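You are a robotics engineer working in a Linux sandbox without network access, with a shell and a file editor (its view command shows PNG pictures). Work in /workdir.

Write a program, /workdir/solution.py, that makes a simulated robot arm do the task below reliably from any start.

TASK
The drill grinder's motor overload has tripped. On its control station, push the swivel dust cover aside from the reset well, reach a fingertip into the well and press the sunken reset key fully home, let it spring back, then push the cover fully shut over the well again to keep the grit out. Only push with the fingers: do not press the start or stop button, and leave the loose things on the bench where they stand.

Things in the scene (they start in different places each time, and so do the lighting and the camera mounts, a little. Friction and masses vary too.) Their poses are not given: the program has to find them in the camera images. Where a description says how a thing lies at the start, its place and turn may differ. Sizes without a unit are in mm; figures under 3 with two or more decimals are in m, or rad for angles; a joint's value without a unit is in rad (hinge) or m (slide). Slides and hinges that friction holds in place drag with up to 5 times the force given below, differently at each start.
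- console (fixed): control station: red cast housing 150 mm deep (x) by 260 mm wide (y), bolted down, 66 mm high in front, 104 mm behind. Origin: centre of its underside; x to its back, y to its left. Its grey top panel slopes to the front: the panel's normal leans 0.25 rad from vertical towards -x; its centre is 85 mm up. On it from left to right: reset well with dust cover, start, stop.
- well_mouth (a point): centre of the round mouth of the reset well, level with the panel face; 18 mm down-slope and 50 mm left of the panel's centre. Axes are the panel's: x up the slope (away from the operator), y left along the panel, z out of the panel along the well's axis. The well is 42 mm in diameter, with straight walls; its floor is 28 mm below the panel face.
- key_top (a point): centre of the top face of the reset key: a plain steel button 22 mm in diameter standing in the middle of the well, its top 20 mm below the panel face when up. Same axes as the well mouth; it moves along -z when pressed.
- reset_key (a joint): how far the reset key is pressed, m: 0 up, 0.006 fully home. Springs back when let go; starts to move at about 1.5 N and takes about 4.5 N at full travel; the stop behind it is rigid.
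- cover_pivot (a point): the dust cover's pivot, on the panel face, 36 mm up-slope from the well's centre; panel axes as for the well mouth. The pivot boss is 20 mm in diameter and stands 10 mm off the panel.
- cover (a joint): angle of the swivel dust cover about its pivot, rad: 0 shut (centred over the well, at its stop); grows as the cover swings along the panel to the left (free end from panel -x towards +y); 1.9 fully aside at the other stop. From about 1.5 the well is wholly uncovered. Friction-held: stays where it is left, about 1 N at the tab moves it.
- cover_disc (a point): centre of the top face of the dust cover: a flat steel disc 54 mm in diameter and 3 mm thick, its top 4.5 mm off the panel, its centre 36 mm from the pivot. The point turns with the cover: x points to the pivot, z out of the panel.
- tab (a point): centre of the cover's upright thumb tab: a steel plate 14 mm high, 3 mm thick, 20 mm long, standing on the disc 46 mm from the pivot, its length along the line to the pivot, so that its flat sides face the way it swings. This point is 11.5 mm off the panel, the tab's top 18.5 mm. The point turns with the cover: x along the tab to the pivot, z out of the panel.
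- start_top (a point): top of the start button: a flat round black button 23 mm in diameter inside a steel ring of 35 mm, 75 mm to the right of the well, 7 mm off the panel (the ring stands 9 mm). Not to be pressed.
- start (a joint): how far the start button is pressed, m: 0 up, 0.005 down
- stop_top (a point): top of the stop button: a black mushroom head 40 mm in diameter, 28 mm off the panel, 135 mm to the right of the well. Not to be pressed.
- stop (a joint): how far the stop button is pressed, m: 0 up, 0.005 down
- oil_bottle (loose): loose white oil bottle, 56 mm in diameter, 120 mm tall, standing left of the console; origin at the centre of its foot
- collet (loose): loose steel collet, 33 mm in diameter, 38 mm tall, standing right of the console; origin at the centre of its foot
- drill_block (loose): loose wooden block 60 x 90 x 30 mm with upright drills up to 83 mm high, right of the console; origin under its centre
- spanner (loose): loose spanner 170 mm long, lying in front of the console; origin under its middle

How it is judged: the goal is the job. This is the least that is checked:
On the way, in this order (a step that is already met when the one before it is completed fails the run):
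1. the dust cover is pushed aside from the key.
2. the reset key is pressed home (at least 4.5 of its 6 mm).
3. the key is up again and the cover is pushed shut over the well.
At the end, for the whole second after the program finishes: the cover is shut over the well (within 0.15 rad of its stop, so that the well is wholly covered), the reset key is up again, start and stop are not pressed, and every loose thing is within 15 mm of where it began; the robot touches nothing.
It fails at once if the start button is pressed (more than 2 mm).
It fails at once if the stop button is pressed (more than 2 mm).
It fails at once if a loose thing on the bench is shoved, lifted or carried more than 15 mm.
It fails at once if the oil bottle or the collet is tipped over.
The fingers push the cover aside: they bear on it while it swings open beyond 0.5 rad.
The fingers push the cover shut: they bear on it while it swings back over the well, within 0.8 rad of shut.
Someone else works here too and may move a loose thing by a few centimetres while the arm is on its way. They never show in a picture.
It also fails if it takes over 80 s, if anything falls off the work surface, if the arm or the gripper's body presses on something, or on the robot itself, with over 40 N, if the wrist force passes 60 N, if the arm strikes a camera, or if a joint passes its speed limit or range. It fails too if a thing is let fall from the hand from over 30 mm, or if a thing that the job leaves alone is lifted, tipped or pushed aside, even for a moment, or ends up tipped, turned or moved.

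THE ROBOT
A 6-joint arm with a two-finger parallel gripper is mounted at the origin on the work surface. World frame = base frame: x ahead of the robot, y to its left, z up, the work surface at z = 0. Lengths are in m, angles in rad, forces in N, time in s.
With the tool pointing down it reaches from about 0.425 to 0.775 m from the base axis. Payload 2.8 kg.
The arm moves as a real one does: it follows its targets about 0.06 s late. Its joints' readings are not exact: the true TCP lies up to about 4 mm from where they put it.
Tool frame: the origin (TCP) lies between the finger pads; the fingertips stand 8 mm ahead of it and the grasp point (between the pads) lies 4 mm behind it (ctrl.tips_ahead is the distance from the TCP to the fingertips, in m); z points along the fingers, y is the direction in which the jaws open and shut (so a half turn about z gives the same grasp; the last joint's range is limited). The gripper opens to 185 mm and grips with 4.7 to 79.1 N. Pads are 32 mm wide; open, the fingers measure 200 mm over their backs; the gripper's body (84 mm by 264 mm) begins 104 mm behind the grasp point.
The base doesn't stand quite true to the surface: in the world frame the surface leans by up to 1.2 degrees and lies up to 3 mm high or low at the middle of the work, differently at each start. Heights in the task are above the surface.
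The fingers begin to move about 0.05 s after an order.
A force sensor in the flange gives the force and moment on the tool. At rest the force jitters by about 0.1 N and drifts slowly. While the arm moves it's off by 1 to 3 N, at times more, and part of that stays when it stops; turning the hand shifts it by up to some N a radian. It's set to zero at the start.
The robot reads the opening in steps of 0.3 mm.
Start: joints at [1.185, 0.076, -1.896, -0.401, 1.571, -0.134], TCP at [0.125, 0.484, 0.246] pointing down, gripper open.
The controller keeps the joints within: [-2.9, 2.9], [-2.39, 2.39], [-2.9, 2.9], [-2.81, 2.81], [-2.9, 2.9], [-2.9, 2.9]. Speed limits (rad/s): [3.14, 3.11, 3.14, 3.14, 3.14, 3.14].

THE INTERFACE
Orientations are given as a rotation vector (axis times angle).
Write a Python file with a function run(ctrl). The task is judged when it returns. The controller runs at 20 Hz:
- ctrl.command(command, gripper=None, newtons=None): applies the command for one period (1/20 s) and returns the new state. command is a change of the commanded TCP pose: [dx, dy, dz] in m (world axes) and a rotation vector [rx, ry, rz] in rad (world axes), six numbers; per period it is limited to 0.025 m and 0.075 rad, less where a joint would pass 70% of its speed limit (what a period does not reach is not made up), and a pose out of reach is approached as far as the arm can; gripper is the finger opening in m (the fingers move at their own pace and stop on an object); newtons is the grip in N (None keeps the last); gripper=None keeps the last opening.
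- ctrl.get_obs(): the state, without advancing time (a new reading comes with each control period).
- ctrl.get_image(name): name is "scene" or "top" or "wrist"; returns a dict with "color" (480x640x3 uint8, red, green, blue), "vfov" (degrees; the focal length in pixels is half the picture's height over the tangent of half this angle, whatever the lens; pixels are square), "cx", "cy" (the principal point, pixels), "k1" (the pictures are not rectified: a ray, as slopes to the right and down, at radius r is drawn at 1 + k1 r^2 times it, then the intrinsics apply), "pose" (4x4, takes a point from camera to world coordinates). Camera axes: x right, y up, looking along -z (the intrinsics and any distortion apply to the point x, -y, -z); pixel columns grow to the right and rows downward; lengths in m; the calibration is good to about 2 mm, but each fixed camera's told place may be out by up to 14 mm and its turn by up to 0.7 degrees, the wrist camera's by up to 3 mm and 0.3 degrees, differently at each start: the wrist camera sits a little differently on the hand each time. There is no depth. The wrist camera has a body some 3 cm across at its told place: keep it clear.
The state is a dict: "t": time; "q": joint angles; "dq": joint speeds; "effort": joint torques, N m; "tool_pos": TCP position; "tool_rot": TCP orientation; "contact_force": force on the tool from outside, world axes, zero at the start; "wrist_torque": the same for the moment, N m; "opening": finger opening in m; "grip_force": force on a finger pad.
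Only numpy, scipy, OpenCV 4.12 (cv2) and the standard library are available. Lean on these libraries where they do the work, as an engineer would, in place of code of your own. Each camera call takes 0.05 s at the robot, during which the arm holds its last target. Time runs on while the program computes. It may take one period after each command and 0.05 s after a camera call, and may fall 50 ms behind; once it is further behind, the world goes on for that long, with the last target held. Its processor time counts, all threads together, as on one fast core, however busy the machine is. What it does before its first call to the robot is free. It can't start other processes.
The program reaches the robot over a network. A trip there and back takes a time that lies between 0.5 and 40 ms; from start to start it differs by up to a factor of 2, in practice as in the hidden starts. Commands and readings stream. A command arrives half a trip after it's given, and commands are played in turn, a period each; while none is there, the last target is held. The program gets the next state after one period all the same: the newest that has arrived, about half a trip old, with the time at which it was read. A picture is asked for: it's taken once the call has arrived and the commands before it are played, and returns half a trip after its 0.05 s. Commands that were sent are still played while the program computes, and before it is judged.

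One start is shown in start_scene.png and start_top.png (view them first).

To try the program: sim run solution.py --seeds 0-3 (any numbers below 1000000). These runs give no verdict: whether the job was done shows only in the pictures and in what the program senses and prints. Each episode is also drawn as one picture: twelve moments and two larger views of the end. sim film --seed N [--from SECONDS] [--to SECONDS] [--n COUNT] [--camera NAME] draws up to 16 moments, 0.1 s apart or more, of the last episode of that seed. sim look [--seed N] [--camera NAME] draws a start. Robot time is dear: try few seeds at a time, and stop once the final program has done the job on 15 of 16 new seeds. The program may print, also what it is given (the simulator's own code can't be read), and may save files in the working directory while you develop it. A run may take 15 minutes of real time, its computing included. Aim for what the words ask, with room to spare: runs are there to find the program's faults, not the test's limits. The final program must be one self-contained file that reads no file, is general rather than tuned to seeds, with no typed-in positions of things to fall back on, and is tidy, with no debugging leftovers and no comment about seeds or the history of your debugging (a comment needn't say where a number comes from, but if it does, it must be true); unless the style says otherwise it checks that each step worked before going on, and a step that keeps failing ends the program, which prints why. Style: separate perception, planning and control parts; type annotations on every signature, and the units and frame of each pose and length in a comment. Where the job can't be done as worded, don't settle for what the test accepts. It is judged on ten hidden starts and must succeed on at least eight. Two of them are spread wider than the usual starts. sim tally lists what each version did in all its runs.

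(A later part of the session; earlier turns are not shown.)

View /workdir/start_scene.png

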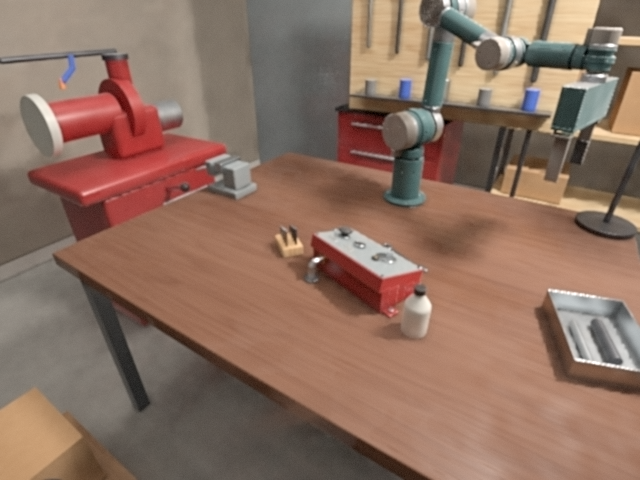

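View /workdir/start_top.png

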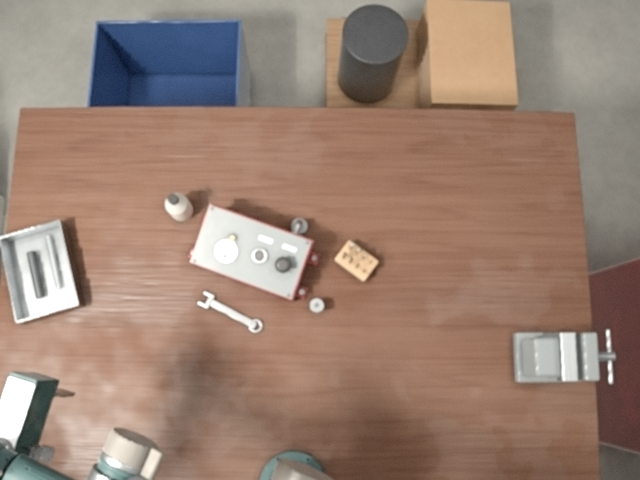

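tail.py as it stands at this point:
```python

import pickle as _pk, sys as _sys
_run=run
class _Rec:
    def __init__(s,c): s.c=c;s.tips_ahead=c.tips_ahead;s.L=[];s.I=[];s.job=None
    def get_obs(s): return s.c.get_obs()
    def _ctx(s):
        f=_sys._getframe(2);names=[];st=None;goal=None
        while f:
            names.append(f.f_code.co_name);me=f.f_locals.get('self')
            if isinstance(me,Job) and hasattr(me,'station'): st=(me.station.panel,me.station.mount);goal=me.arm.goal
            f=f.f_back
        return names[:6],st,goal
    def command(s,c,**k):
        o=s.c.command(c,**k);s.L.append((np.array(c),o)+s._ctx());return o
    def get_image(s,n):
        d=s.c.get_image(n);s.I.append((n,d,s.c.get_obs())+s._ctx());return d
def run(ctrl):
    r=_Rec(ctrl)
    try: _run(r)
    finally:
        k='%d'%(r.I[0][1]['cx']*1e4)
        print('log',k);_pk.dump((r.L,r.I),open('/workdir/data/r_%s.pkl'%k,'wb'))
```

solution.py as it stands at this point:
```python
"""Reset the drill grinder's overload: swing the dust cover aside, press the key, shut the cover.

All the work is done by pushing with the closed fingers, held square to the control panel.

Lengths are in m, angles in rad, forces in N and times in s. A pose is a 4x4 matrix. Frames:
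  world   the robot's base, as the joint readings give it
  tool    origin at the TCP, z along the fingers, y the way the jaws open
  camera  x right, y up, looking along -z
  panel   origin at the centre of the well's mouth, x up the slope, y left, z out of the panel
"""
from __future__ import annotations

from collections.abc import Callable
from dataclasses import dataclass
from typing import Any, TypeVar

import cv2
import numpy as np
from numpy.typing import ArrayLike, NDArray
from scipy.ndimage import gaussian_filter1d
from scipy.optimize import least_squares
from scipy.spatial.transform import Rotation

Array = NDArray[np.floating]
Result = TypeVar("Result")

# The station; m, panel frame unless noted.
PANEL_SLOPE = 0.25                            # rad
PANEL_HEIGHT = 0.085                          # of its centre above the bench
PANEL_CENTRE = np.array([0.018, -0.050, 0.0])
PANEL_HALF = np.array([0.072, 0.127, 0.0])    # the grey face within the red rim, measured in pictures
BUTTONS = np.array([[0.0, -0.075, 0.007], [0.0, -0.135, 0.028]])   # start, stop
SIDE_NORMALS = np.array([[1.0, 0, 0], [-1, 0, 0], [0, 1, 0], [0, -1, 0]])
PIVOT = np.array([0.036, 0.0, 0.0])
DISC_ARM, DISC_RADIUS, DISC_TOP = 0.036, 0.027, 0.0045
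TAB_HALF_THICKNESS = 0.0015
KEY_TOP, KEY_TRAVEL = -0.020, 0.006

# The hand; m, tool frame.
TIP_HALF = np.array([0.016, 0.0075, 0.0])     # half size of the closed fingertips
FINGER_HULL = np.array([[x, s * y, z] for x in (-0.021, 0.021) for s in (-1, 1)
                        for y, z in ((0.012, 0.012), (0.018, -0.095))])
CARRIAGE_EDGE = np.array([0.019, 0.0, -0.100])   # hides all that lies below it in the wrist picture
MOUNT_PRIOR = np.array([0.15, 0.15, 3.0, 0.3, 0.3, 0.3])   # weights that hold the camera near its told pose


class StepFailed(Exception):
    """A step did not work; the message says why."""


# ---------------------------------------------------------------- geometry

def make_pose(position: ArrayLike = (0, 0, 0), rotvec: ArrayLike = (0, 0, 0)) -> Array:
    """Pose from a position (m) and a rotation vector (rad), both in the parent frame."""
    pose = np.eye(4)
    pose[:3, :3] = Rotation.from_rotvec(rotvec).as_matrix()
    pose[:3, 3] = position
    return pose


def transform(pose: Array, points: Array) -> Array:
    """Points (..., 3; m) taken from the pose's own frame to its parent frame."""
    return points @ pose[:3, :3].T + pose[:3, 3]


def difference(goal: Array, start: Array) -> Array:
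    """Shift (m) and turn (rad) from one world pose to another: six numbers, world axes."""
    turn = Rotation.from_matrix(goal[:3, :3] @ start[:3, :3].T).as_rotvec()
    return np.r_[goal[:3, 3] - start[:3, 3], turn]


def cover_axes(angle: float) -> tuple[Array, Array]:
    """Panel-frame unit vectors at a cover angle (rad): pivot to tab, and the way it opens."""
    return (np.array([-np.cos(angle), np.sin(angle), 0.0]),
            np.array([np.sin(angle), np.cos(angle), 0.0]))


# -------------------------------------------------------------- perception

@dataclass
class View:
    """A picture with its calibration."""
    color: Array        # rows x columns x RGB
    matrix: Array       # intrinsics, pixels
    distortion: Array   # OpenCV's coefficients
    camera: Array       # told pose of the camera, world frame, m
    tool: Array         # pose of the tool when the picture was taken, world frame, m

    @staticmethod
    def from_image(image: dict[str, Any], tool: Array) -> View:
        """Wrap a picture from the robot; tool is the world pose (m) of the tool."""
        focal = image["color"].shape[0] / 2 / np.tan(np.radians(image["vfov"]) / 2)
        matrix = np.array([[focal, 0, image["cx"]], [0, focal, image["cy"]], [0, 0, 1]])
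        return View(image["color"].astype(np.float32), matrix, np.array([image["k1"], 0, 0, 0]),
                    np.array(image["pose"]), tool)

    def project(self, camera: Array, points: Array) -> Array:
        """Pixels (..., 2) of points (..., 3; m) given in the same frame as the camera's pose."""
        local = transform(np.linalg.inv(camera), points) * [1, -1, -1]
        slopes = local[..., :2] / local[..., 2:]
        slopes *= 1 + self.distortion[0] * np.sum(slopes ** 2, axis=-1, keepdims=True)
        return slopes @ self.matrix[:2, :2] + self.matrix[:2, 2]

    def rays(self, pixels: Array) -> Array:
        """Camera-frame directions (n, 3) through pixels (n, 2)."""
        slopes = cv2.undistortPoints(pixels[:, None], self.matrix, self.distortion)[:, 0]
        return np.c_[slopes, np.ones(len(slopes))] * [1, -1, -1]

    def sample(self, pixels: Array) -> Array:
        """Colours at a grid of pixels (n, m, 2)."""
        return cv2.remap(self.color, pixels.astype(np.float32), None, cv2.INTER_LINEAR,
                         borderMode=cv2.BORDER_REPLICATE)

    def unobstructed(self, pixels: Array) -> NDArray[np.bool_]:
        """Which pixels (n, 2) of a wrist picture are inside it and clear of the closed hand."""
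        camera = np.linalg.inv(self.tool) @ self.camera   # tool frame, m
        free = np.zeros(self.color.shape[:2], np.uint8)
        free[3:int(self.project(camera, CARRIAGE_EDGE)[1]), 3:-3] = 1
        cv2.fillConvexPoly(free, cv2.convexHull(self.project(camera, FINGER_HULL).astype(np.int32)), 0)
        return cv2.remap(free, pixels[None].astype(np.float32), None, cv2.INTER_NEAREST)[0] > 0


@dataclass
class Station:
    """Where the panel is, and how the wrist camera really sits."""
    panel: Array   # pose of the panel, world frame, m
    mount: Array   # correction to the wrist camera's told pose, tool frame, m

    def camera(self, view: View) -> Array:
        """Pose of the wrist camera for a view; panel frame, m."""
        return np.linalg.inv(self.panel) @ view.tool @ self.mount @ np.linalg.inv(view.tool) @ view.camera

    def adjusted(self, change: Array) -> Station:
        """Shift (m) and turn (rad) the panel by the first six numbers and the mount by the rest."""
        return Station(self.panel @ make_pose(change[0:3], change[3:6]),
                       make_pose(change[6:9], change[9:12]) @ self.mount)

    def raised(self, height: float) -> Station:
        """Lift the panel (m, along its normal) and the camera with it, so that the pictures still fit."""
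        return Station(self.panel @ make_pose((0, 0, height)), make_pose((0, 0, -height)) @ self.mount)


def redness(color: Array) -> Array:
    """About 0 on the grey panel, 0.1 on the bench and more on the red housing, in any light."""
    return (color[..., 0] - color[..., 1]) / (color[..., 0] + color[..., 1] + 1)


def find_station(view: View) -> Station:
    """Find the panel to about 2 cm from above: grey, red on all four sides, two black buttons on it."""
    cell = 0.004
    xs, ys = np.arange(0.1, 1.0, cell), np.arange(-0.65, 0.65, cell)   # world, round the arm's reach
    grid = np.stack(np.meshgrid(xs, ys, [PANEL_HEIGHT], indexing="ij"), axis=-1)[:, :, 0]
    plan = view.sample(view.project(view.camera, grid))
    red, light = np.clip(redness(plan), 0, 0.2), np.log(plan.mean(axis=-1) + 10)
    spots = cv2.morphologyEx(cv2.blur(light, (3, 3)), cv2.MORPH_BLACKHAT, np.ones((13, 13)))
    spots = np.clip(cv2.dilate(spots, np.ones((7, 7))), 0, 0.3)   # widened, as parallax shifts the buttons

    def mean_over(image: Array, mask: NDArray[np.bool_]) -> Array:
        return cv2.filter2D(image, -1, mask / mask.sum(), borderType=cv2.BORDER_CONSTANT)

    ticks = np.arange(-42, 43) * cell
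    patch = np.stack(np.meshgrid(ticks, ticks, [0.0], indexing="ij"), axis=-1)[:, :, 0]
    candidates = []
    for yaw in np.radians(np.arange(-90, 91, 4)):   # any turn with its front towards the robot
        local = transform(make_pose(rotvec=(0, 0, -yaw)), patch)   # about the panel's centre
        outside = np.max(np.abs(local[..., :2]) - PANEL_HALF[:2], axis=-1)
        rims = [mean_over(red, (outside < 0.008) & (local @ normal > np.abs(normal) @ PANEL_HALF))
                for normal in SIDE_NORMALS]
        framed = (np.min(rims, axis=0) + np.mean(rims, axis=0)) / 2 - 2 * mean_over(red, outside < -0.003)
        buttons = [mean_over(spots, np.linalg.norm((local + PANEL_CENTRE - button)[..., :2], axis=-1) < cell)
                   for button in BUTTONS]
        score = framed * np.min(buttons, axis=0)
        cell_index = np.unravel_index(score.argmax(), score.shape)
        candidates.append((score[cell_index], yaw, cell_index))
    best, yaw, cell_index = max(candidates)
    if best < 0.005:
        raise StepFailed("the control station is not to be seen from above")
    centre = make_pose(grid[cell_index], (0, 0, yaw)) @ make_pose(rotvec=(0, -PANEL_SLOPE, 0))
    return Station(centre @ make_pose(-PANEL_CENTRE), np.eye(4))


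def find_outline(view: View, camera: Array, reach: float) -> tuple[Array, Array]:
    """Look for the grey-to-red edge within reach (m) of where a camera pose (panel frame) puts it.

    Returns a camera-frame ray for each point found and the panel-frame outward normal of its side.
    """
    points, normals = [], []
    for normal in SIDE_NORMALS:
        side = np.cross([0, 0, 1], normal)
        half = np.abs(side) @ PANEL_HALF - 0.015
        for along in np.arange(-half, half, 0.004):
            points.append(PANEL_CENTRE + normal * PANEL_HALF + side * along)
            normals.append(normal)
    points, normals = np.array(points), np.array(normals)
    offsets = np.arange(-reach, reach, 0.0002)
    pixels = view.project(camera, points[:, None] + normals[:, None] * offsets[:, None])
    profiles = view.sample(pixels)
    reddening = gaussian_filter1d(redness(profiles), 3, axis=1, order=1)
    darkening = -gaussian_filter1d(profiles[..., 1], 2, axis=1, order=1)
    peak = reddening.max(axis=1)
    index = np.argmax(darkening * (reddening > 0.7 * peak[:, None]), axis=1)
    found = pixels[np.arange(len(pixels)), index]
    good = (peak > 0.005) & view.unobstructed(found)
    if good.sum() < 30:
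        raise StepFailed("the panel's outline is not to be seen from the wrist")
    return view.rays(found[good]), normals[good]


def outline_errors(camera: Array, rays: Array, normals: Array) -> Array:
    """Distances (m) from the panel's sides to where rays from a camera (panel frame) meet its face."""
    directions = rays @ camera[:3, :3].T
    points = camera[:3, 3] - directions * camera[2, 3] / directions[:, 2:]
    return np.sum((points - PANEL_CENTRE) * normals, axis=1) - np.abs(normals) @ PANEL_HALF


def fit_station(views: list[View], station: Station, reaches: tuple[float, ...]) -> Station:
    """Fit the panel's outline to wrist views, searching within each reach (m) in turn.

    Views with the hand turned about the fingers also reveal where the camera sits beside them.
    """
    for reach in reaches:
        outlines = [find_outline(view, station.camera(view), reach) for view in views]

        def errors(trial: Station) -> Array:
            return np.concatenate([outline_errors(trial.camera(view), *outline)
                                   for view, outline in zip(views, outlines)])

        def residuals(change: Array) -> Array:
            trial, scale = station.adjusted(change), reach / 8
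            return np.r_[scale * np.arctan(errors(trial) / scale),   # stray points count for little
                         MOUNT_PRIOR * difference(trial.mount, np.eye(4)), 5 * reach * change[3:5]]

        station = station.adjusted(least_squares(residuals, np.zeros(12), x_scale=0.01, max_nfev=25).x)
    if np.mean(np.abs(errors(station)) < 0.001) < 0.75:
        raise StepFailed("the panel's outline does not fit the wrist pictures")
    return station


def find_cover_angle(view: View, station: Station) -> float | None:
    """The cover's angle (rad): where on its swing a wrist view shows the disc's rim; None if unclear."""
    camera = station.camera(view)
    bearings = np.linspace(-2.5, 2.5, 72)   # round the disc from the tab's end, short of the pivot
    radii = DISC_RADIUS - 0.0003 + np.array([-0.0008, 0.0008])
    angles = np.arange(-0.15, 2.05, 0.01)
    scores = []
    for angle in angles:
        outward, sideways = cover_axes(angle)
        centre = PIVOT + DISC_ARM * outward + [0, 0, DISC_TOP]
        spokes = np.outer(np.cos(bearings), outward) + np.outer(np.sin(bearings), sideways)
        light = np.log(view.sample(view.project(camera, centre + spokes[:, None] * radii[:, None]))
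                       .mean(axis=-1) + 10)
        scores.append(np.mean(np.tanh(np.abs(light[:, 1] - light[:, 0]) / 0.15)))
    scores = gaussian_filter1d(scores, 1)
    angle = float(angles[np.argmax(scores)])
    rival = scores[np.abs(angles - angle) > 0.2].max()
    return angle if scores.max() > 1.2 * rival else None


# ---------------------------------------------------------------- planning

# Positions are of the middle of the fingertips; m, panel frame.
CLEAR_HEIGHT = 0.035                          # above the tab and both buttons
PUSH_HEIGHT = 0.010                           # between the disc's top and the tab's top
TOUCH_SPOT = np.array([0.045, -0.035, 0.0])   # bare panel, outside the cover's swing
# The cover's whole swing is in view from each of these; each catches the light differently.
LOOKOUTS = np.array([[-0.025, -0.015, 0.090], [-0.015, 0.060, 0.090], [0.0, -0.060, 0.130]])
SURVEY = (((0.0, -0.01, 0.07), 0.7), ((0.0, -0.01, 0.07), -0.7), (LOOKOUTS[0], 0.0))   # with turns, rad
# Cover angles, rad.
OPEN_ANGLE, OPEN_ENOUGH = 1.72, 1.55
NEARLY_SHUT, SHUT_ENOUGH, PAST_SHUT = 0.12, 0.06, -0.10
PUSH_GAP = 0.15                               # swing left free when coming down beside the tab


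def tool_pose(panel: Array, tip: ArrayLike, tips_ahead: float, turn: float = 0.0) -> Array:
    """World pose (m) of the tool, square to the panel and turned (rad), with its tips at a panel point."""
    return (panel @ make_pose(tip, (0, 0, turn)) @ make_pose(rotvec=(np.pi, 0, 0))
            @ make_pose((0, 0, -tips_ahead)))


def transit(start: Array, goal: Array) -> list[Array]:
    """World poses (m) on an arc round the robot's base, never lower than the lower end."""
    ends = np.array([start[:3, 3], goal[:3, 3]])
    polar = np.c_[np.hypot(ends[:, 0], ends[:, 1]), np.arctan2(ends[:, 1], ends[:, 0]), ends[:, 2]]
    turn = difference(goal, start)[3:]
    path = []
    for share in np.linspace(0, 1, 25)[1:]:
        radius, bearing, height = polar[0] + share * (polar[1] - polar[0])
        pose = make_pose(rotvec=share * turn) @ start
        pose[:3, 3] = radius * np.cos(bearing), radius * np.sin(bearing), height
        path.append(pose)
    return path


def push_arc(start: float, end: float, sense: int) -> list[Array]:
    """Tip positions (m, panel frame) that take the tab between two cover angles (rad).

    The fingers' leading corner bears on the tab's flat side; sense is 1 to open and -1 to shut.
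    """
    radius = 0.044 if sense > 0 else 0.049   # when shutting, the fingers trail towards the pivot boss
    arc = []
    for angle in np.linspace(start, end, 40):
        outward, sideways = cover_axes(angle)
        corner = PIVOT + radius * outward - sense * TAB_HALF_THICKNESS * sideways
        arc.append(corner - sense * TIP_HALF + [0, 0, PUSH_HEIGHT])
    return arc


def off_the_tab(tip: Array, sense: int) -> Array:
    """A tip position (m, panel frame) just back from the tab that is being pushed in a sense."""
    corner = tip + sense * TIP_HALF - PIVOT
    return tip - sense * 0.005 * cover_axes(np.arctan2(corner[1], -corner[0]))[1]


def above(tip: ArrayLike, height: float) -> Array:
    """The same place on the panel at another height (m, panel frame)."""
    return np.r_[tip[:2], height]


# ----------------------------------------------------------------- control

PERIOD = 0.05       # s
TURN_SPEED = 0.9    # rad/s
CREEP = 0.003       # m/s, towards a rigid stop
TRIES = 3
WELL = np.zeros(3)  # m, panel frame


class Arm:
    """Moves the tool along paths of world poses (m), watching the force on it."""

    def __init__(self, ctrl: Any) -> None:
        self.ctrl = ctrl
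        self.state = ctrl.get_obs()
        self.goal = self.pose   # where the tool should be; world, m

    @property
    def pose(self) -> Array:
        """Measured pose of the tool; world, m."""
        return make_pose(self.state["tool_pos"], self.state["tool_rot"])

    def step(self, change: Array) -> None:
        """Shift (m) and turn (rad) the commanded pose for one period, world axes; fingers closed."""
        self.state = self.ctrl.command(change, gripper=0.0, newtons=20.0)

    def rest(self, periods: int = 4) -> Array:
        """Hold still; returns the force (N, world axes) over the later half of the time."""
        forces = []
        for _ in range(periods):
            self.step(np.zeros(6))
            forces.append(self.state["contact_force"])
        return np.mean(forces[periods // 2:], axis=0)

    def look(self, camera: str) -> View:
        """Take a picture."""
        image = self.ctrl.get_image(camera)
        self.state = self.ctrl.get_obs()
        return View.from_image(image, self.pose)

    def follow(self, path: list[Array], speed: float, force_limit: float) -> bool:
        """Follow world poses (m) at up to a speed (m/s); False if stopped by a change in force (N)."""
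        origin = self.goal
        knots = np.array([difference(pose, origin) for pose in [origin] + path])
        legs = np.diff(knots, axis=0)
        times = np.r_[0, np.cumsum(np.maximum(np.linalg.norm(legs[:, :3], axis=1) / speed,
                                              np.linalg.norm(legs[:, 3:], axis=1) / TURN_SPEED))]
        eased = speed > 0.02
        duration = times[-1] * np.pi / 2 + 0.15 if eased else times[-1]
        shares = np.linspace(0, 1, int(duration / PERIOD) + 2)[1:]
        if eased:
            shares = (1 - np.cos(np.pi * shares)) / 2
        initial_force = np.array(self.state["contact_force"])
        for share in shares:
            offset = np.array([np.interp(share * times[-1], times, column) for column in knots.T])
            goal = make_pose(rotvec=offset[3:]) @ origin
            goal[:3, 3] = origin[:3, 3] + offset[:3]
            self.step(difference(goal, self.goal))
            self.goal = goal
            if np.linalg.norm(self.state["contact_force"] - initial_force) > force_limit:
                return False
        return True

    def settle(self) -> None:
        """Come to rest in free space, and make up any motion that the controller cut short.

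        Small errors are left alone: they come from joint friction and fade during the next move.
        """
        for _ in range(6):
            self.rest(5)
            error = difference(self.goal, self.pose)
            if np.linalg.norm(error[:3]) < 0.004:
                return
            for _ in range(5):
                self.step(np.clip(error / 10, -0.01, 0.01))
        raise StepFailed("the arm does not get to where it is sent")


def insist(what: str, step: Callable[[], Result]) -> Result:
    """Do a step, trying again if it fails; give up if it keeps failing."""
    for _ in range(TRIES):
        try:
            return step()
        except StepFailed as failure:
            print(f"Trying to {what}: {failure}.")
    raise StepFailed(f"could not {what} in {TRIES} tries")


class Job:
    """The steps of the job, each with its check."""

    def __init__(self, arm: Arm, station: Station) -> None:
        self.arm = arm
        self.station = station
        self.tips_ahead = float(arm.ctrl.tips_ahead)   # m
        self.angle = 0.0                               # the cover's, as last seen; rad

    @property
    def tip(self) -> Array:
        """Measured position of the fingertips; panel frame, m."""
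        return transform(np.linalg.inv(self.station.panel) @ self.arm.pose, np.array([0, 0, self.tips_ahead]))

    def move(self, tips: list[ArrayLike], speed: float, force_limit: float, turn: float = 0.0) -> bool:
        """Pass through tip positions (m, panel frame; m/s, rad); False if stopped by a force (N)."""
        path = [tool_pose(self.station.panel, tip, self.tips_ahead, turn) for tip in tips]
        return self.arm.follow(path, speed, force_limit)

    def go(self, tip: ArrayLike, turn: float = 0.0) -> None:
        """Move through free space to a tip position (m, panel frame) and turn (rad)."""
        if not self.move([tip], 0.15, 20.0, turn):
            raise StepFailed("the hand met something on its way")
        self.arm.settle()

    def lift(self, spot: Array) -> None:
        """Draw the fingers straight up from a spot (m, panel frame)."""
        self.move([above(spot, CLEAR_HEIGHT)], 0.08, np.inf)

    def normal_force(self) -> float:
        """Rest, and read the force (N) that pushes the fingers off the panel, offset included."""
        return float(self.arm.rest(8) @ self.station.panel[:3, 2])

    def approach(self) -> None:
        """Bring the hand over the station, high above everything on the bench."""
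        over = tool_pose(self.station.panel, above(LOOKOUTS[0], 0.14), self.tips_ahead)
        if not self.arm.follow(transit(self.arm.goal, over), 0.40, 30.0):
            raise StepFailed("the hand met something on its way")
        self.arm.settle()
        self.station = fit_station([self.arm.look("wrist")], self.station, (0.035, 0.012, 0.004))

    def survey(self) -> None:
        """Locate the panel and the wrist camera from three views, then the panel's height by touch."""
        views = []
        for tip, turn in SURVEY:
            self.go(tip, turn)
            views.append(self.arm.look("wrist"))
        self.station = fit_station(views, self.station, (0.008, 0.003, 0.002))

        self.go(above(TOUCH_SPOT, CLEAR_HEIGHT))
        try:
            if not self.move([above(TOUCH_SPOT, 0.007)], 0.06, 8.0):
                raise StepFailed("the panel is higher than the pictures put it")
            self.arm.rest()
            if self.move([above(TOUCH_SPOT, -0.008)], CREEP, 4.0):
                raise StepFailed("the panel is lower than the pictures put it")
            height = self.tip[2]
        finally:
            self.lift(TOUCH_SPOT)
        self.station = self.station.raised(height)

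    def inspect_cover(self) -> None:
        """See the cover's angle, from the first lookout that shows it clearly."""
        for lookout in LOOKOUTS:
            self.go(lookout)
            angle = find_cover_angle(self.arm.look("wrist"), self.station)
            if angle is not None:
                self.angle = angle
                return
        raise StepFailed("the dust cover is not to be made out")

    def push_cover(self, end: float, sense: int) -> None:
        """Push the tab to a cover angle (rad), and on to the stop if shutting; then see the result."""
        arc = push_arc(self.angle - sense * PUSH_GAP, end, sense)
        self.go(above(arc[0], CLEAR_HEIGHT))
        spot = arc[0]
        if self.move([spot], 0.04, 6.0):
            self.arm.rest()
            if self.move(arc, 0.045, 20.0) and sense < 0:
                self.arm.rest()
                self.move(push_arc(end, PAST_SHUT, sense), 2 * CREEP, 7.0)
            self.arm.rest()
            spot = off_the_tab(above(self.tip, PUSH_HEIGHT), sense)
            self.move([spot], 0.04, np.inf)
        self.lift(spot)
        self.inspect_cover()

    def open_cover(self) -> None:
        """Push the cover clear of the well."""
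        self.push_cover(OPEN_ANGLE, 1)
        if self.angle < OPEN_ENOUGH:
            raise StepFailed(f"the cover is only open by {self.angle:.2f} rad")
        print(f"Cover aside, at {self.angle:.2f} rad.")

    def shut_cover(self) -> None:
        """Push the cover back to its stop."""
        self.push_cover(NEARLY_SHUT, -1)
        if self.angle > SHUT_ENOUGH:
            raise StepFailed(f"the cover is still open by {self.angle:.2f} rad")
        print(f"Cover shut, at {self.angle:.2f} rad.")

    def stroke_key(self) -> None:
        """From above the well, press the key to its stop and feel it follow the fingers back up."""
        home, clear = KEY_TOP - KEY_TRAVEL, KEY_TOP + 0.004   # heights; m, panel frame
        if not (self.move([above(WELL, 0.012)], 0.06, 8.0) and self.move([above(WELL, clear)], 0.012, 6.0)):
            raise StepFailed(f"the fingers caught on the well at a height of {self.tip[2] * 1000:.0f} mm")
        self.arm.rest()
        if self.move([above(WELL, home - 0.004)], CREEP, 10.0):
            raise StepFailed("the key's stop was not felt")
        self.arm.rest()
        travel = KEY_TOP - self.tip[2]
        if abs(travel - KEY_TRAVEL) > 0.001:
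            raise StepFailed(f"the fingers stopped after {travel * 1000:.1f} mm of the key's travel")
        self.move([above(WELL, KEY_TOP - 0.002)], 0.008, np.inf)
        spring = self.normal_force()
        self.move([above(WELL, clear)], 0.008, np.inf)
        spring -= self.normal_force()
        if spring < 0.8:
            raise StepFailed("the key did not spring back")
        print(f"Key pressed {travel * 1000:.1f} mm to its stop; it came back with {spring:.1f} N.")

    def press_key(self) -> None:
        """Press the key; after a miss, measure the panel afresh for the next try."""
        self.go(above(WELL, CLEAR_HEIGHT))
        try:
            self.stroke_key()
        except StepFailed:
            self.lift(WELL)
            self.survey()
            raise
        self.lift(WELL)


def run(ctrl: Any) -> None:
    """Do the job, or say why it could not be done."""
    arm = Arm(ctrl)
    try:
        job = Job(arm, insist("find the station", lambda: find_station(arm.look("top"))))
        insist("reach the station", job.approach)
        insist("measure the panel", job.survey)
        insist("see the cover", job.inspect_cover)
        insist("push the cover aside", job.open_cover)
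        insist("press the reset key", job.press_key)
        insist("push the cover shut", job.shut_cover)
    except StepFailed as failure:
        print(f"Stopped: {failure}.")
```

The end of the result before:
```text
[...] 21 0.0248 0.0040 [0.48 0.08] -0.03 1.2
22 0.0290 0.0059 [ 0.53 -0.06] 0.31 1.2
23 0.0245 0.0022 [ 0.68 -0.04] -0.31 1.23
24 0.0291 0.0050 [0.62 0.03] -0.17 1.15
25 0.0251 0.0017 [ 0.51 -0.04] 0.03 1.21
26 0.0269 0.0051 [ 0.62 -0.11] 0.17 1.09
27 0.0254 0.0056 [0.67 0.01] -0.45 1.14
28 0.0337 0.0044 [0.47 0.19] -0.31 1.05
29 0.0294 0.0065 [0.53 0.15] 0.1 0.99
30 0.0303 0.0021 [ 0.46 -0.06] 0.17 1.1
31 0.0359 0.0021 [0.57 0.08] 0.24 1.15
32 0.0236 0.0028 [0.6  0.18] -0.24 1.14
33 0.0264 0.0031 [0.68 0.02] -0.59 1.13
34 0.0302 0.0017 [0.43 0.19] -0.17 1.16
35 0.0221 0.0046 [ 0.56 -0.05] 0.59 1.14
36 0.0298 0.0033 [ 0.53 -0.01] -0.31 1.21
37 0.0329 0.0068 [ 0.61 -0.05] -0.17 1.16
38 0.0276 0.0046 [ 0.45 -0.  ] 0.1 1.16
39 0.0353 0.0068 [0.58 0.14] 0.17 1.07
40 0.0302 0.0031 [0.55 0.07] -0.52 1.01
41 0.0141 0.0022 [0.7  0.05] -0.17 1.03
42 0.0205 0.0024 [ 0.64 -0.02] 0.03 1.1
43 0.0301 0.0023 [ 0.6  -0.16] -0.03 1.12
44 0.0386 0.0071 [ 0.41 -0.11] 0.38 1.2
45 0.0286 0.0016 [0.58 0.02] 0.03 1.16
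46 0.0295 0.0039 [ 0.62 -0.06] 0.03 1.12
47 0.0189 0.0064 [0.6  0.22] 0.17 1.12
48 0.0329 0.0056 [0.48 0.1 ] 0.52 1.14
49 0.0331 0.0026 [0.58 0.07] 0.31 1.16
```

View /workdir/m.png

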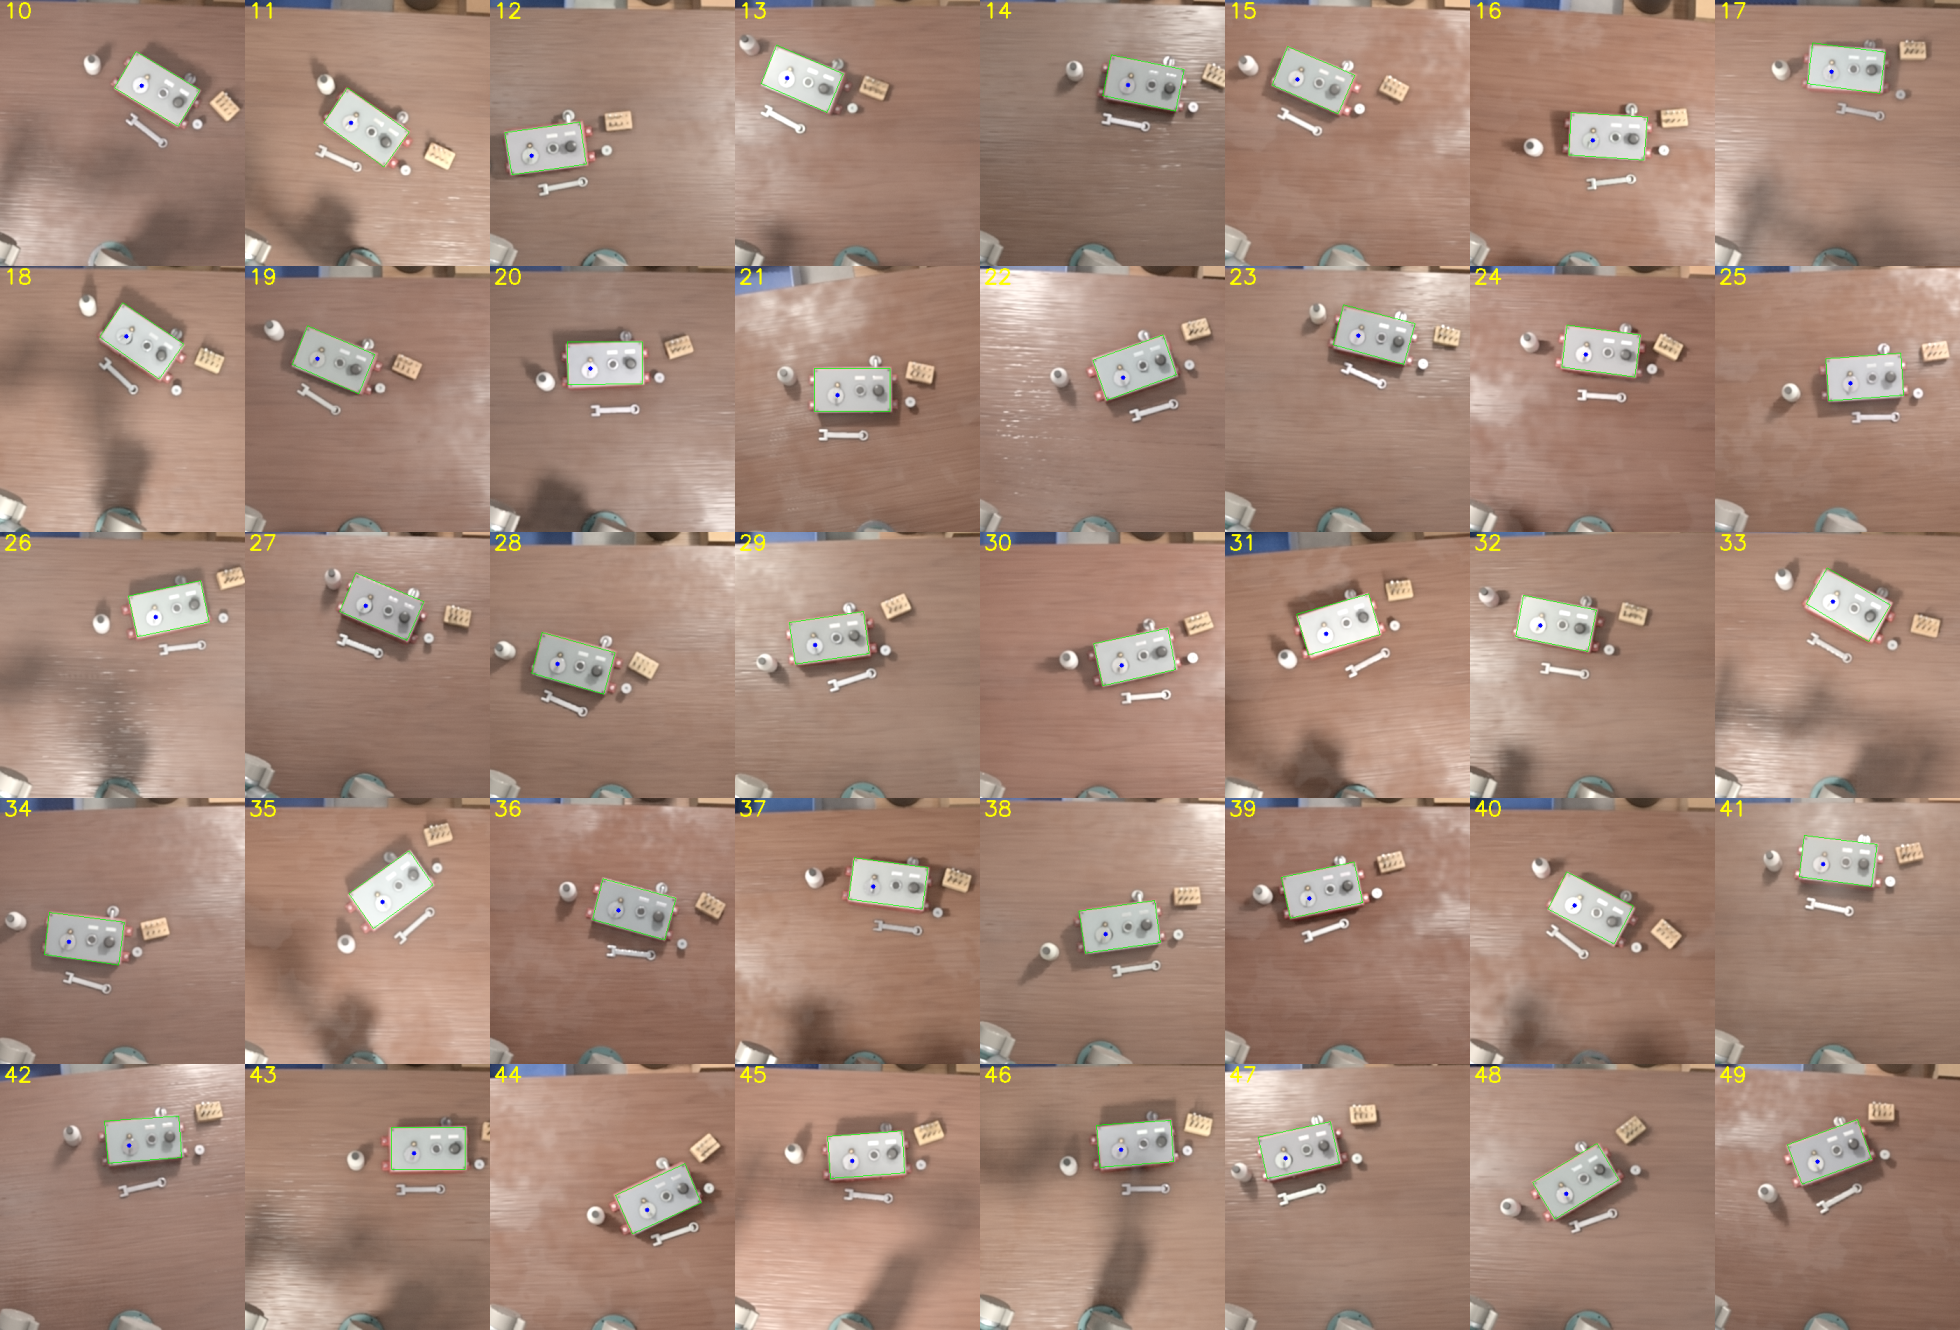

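```bash
cd /workdir; python3 - <<'E'
s=open('tail.py').read()
s=s.replace("s.L.append((np.array(c),o)+s._ctx());return o","""x=s._ctx();s.L.append((np.array(c),o)+x)
        if 'stroke_key' in x[0] and not s.job and (np.linalg.inv(x[1][0])@x[2])[2,3]<0.009:
            s.job=1;s.I.append(('well',s.c.get_image('wrist'),s.c.get_obs())+x)
        return o""")
open('tail.py','w').write(s)
E
cat > an2.py <<'E'
import pickle,sys,numpy as np,cv2,types
m=types.ModuleType('m');sys.modules['m']=m;m.LOG=[]
exec(open('solution.py').read().replace("    return angle if scores","    LOG.append((round(angle,2),round(float(scores.max()),2),round(float(scores.max()/rival),2)))\n    return angle if scores"),m.__dict__)
from m import *
np.set_printoptions(precision=1,suppress=True,linewidth=200)
rows=[]
for k in sys.argv[1:]:
    L,I=pickle.load(open('data/r_%s.pkl'%k,'rb'));m.LOG.clear();row=[]
    st=Station(*L[-1][3]);Pi=np.linalg.inv(st.panel)
    Q=np.array([o['q'] for c,o,*_ in L]);print(k,'well',st.panel[:3,3]*1e3,'mount',difference(st.mount,np.eye(4))*1e3,'|q|max',abs(Q).max(0).round(2).tolist())
    for n,d,o,names,s_,g in I:
        v=View.from_image(d,make_pose(o['tool_pos'],o['tool_rot']))
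        if 'inspect_cover' in names or n=='well':
            im=cv2.resize(d['color'],None,fx=4,fy=4,interpolation=cv2.INTER_CUBIC);C=st.camera(v);a=np.linspace(0,6.28,24)
            def dots(P,col):
                for p in v.project(C,P): cv2.circle(im,tuple((p*4+1.5).astype(int)),2,col,-1)
            ring=np.c_[np.cos(a),np.sin(a),0*a]
            if n=='well':
                dots(ring*.021,(0,255,0));dots(transform(Pi@v.tool,np.array([[.016,.0075,.008],[.016,-.0075,.008]])),(255,0,0))
                c=v.project(C,np.array([.005,0,0]));h=260
            else:
                an=find_cover_angle(v,st)
                if an is not None:dots(ring*.027+PIVOT+.036*cover_axes(an)[0]+[0,0,.0045],(0,255,0))
                c=v.project(C,np.array([.02,.02,0]));h=360
            x,y=(c*4).astype(int);row.append(cv2.resize(im[max(0,y-h):y+h,x-h:x+h],(400,400),interpolation=cv2.INTER_AREA))
    rows.append(np.hstack(row[:4]));print('  cover',m.LOG)
    A=np.array([np.r_[(Pi@make_pose(o['tool_pos'],o['tool_rot'])@[0,0,.008,1])[:3]*1e3,Pi[:3,:3]@o['contact_force']] for c,o,n,*_ in L if 'stroke_key' in n])
    B=A[A[:,2]<0];D=B[B[:,2]>-18];print('  in well max xy',abs(B[:,:2]).max(0),'free F range',np.ptp(D[:,3:],axis=0),'key Fmax',np.linalg.norm(B[:,3:]-B[0,3:],axis=1).max().round(1))
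    for w in('open_cover','shut_cover'):
        A=np.array([np.r_[(Pi@make_pose(o['tool_pos'],o['tool_rot'])@[0,0,.008,1])[:3]*1e3,Pi[:3,:3]@o['contact_force']] for c,o,n,*_ in L if w in n and 'go' not in n])
        print('  ',w,'min z',A[:,2].min().round(1),'Fmax',np.linalg.norm(A[:,3:]-A[0,3:],axis=1).max().round(1),end='')
    print()
cv2.imwrite('m.png',np.vstack(rows)[...,::-1])
E
cat solution.py tail.py > dev.py; for s in 44 41 18 35; do sim run dev.py --seeds $s; done | tee o.txt; python3 an2.py $(awk '/log/{print $2}' o.txt)
```

View /workdir/m.png

```text
seed 44: ran (49.99 s, 1.13 s of it while the program computed)
  peaks (forces smoothed over 0.04 s; joint_speed as a share of its limit): {'wrist_N': 20.83, 'joint_speed': 0.29}
  printed:
    Cover aside, at 1.75 rad.
    Key pressed 6.1 mm to its stop; it came back with 2.7 N.
    Cover shut, at -0.01 rad.
    log 3110211
seed 44 drawn, picture: /workdir/pics/film_5_44.png
1 run
seed 41: ran (49.8 s, 1.18 s of it while the program computed)
  peaks (forces smoothed over 0.04 s; joint_speed as a share of its limit): {'wrist_N': 15.43, 'joint_speed': 0.27}
  printed:
    Cover aside, at 1.72 rad.
    Key pressed 5.9 mm to its stop; it came back with 2.2 N.
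    Cover shut, at -0.01 rad.
    log 3110211
seed 41 drawn, picture: /workdir/pics/film_6_41.png
1 run
seed 18: ran (50.53 s, 1.3 s of it while the program computed)
  peaks (forces smoothed over 0.04 s; joint_speed as a share of its limit): {'wrist_N': 16.1, 'joint_speed': 0.27}
  printed:
    Cover aside, at 1.65 rad.
    Key pressed 6.0 mm to its stop; it came back with 2.1 N.
    Cover shut, at -0.01 rad.
    log 3110211
seed 18 drawn, picture: /workdir/pics/film_7_18.png
1 run
seed 35: ran (48.68 s, 1.12 s of it while the program computed)
  peaks (forces smoothed over 0.04 s; joint_speed as a share of its limit): {'wrist_N': 18.15, 'joint_speed': 0.27}
  printed:
    Cover aside, at 1.75 rad.
    Key pressed 6.3 mm to its stop; it came back with 1.5 N.
    Cover shut, at 0.00 rad.
    log 3110211
seed 35 drawn, picture: /workdir/pics/film_8_35.png
1 run
3110211 well [569.6 -59.3  81.2] mount [ 2.4 -0.7 -2.8 -0.9  0.5  0.9] |q|max [1.19, 0.63, 2.23, 1.34, 1.79, 1.72]
  cover [(0.03, 0.96, 3.54), (1.75, 0.9, 2.16), (0.0, 0.96, 3.7)]
  in well max xy [1.3 0.6] free F range [1.5 1.8 1.6] key Fmax 19.0
   open_cover min z 8.8 Fmax 8.4   shut_cover min z 8.5 Fmax 18.5
3110211 well [569.6 -59.3  81.2] mount [ 2.4 -0.7 -2.8 -0.9  0.5  0.9] |q|max [1.19, 0.63, 2.23, 1.34, 1.79, 1.72]
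  cover [(0.03, 0.96, 3.54), (1.75, 0.9, 2.16), (0.0, 0.96, 3.7)]
  in well max xy [1.3 0.6] free F range [1.5 1.8 1.6] key Fmax 19.0
   open_cover min z 8.8 Fmax 8.4   shut_cover min z 8.5 Fmax 18.5
3110211 well [569.6 -59.3  81.2] mount [ 2.4 -0.7 -2.8 -0.9  0.5  0.9] |q|max [1.19, 0.63, 2.23, 1.34, 1.79, 1.72]
  cover [(0.03, 0.96, 3.54), (1.75, 0.9, 2.16), (0.0, 0.96, 3.7)]
  in well max xy [1.3 0.6] free F range [1.5 1.8 1.6] key Fmax 19.0
   open_cover min z 8.8 Fmax 8.4   shut_cover min z 8.5 Fmax 18.5
3110211 well [569.6 -59.3  81.2] mount [ 2.4 -0.7 -2.8 -0.9  0.5  0.9] |q|max [1.19, 0.63, 2.23, 1.34, 1.79, 1.72]
  cover [(0.03, 0.96, 3.54), (1.75, 0.9, 2.16), (0.0, 0.96, 3.7)]
  in well max xy [1.3 0.6] free F range [1.5 1.8 1.6] key Fmax 19.0
   open_cover min z 8.8 Fmax 8.4   shut_cover min z 8.5 Fmax 18.5
```

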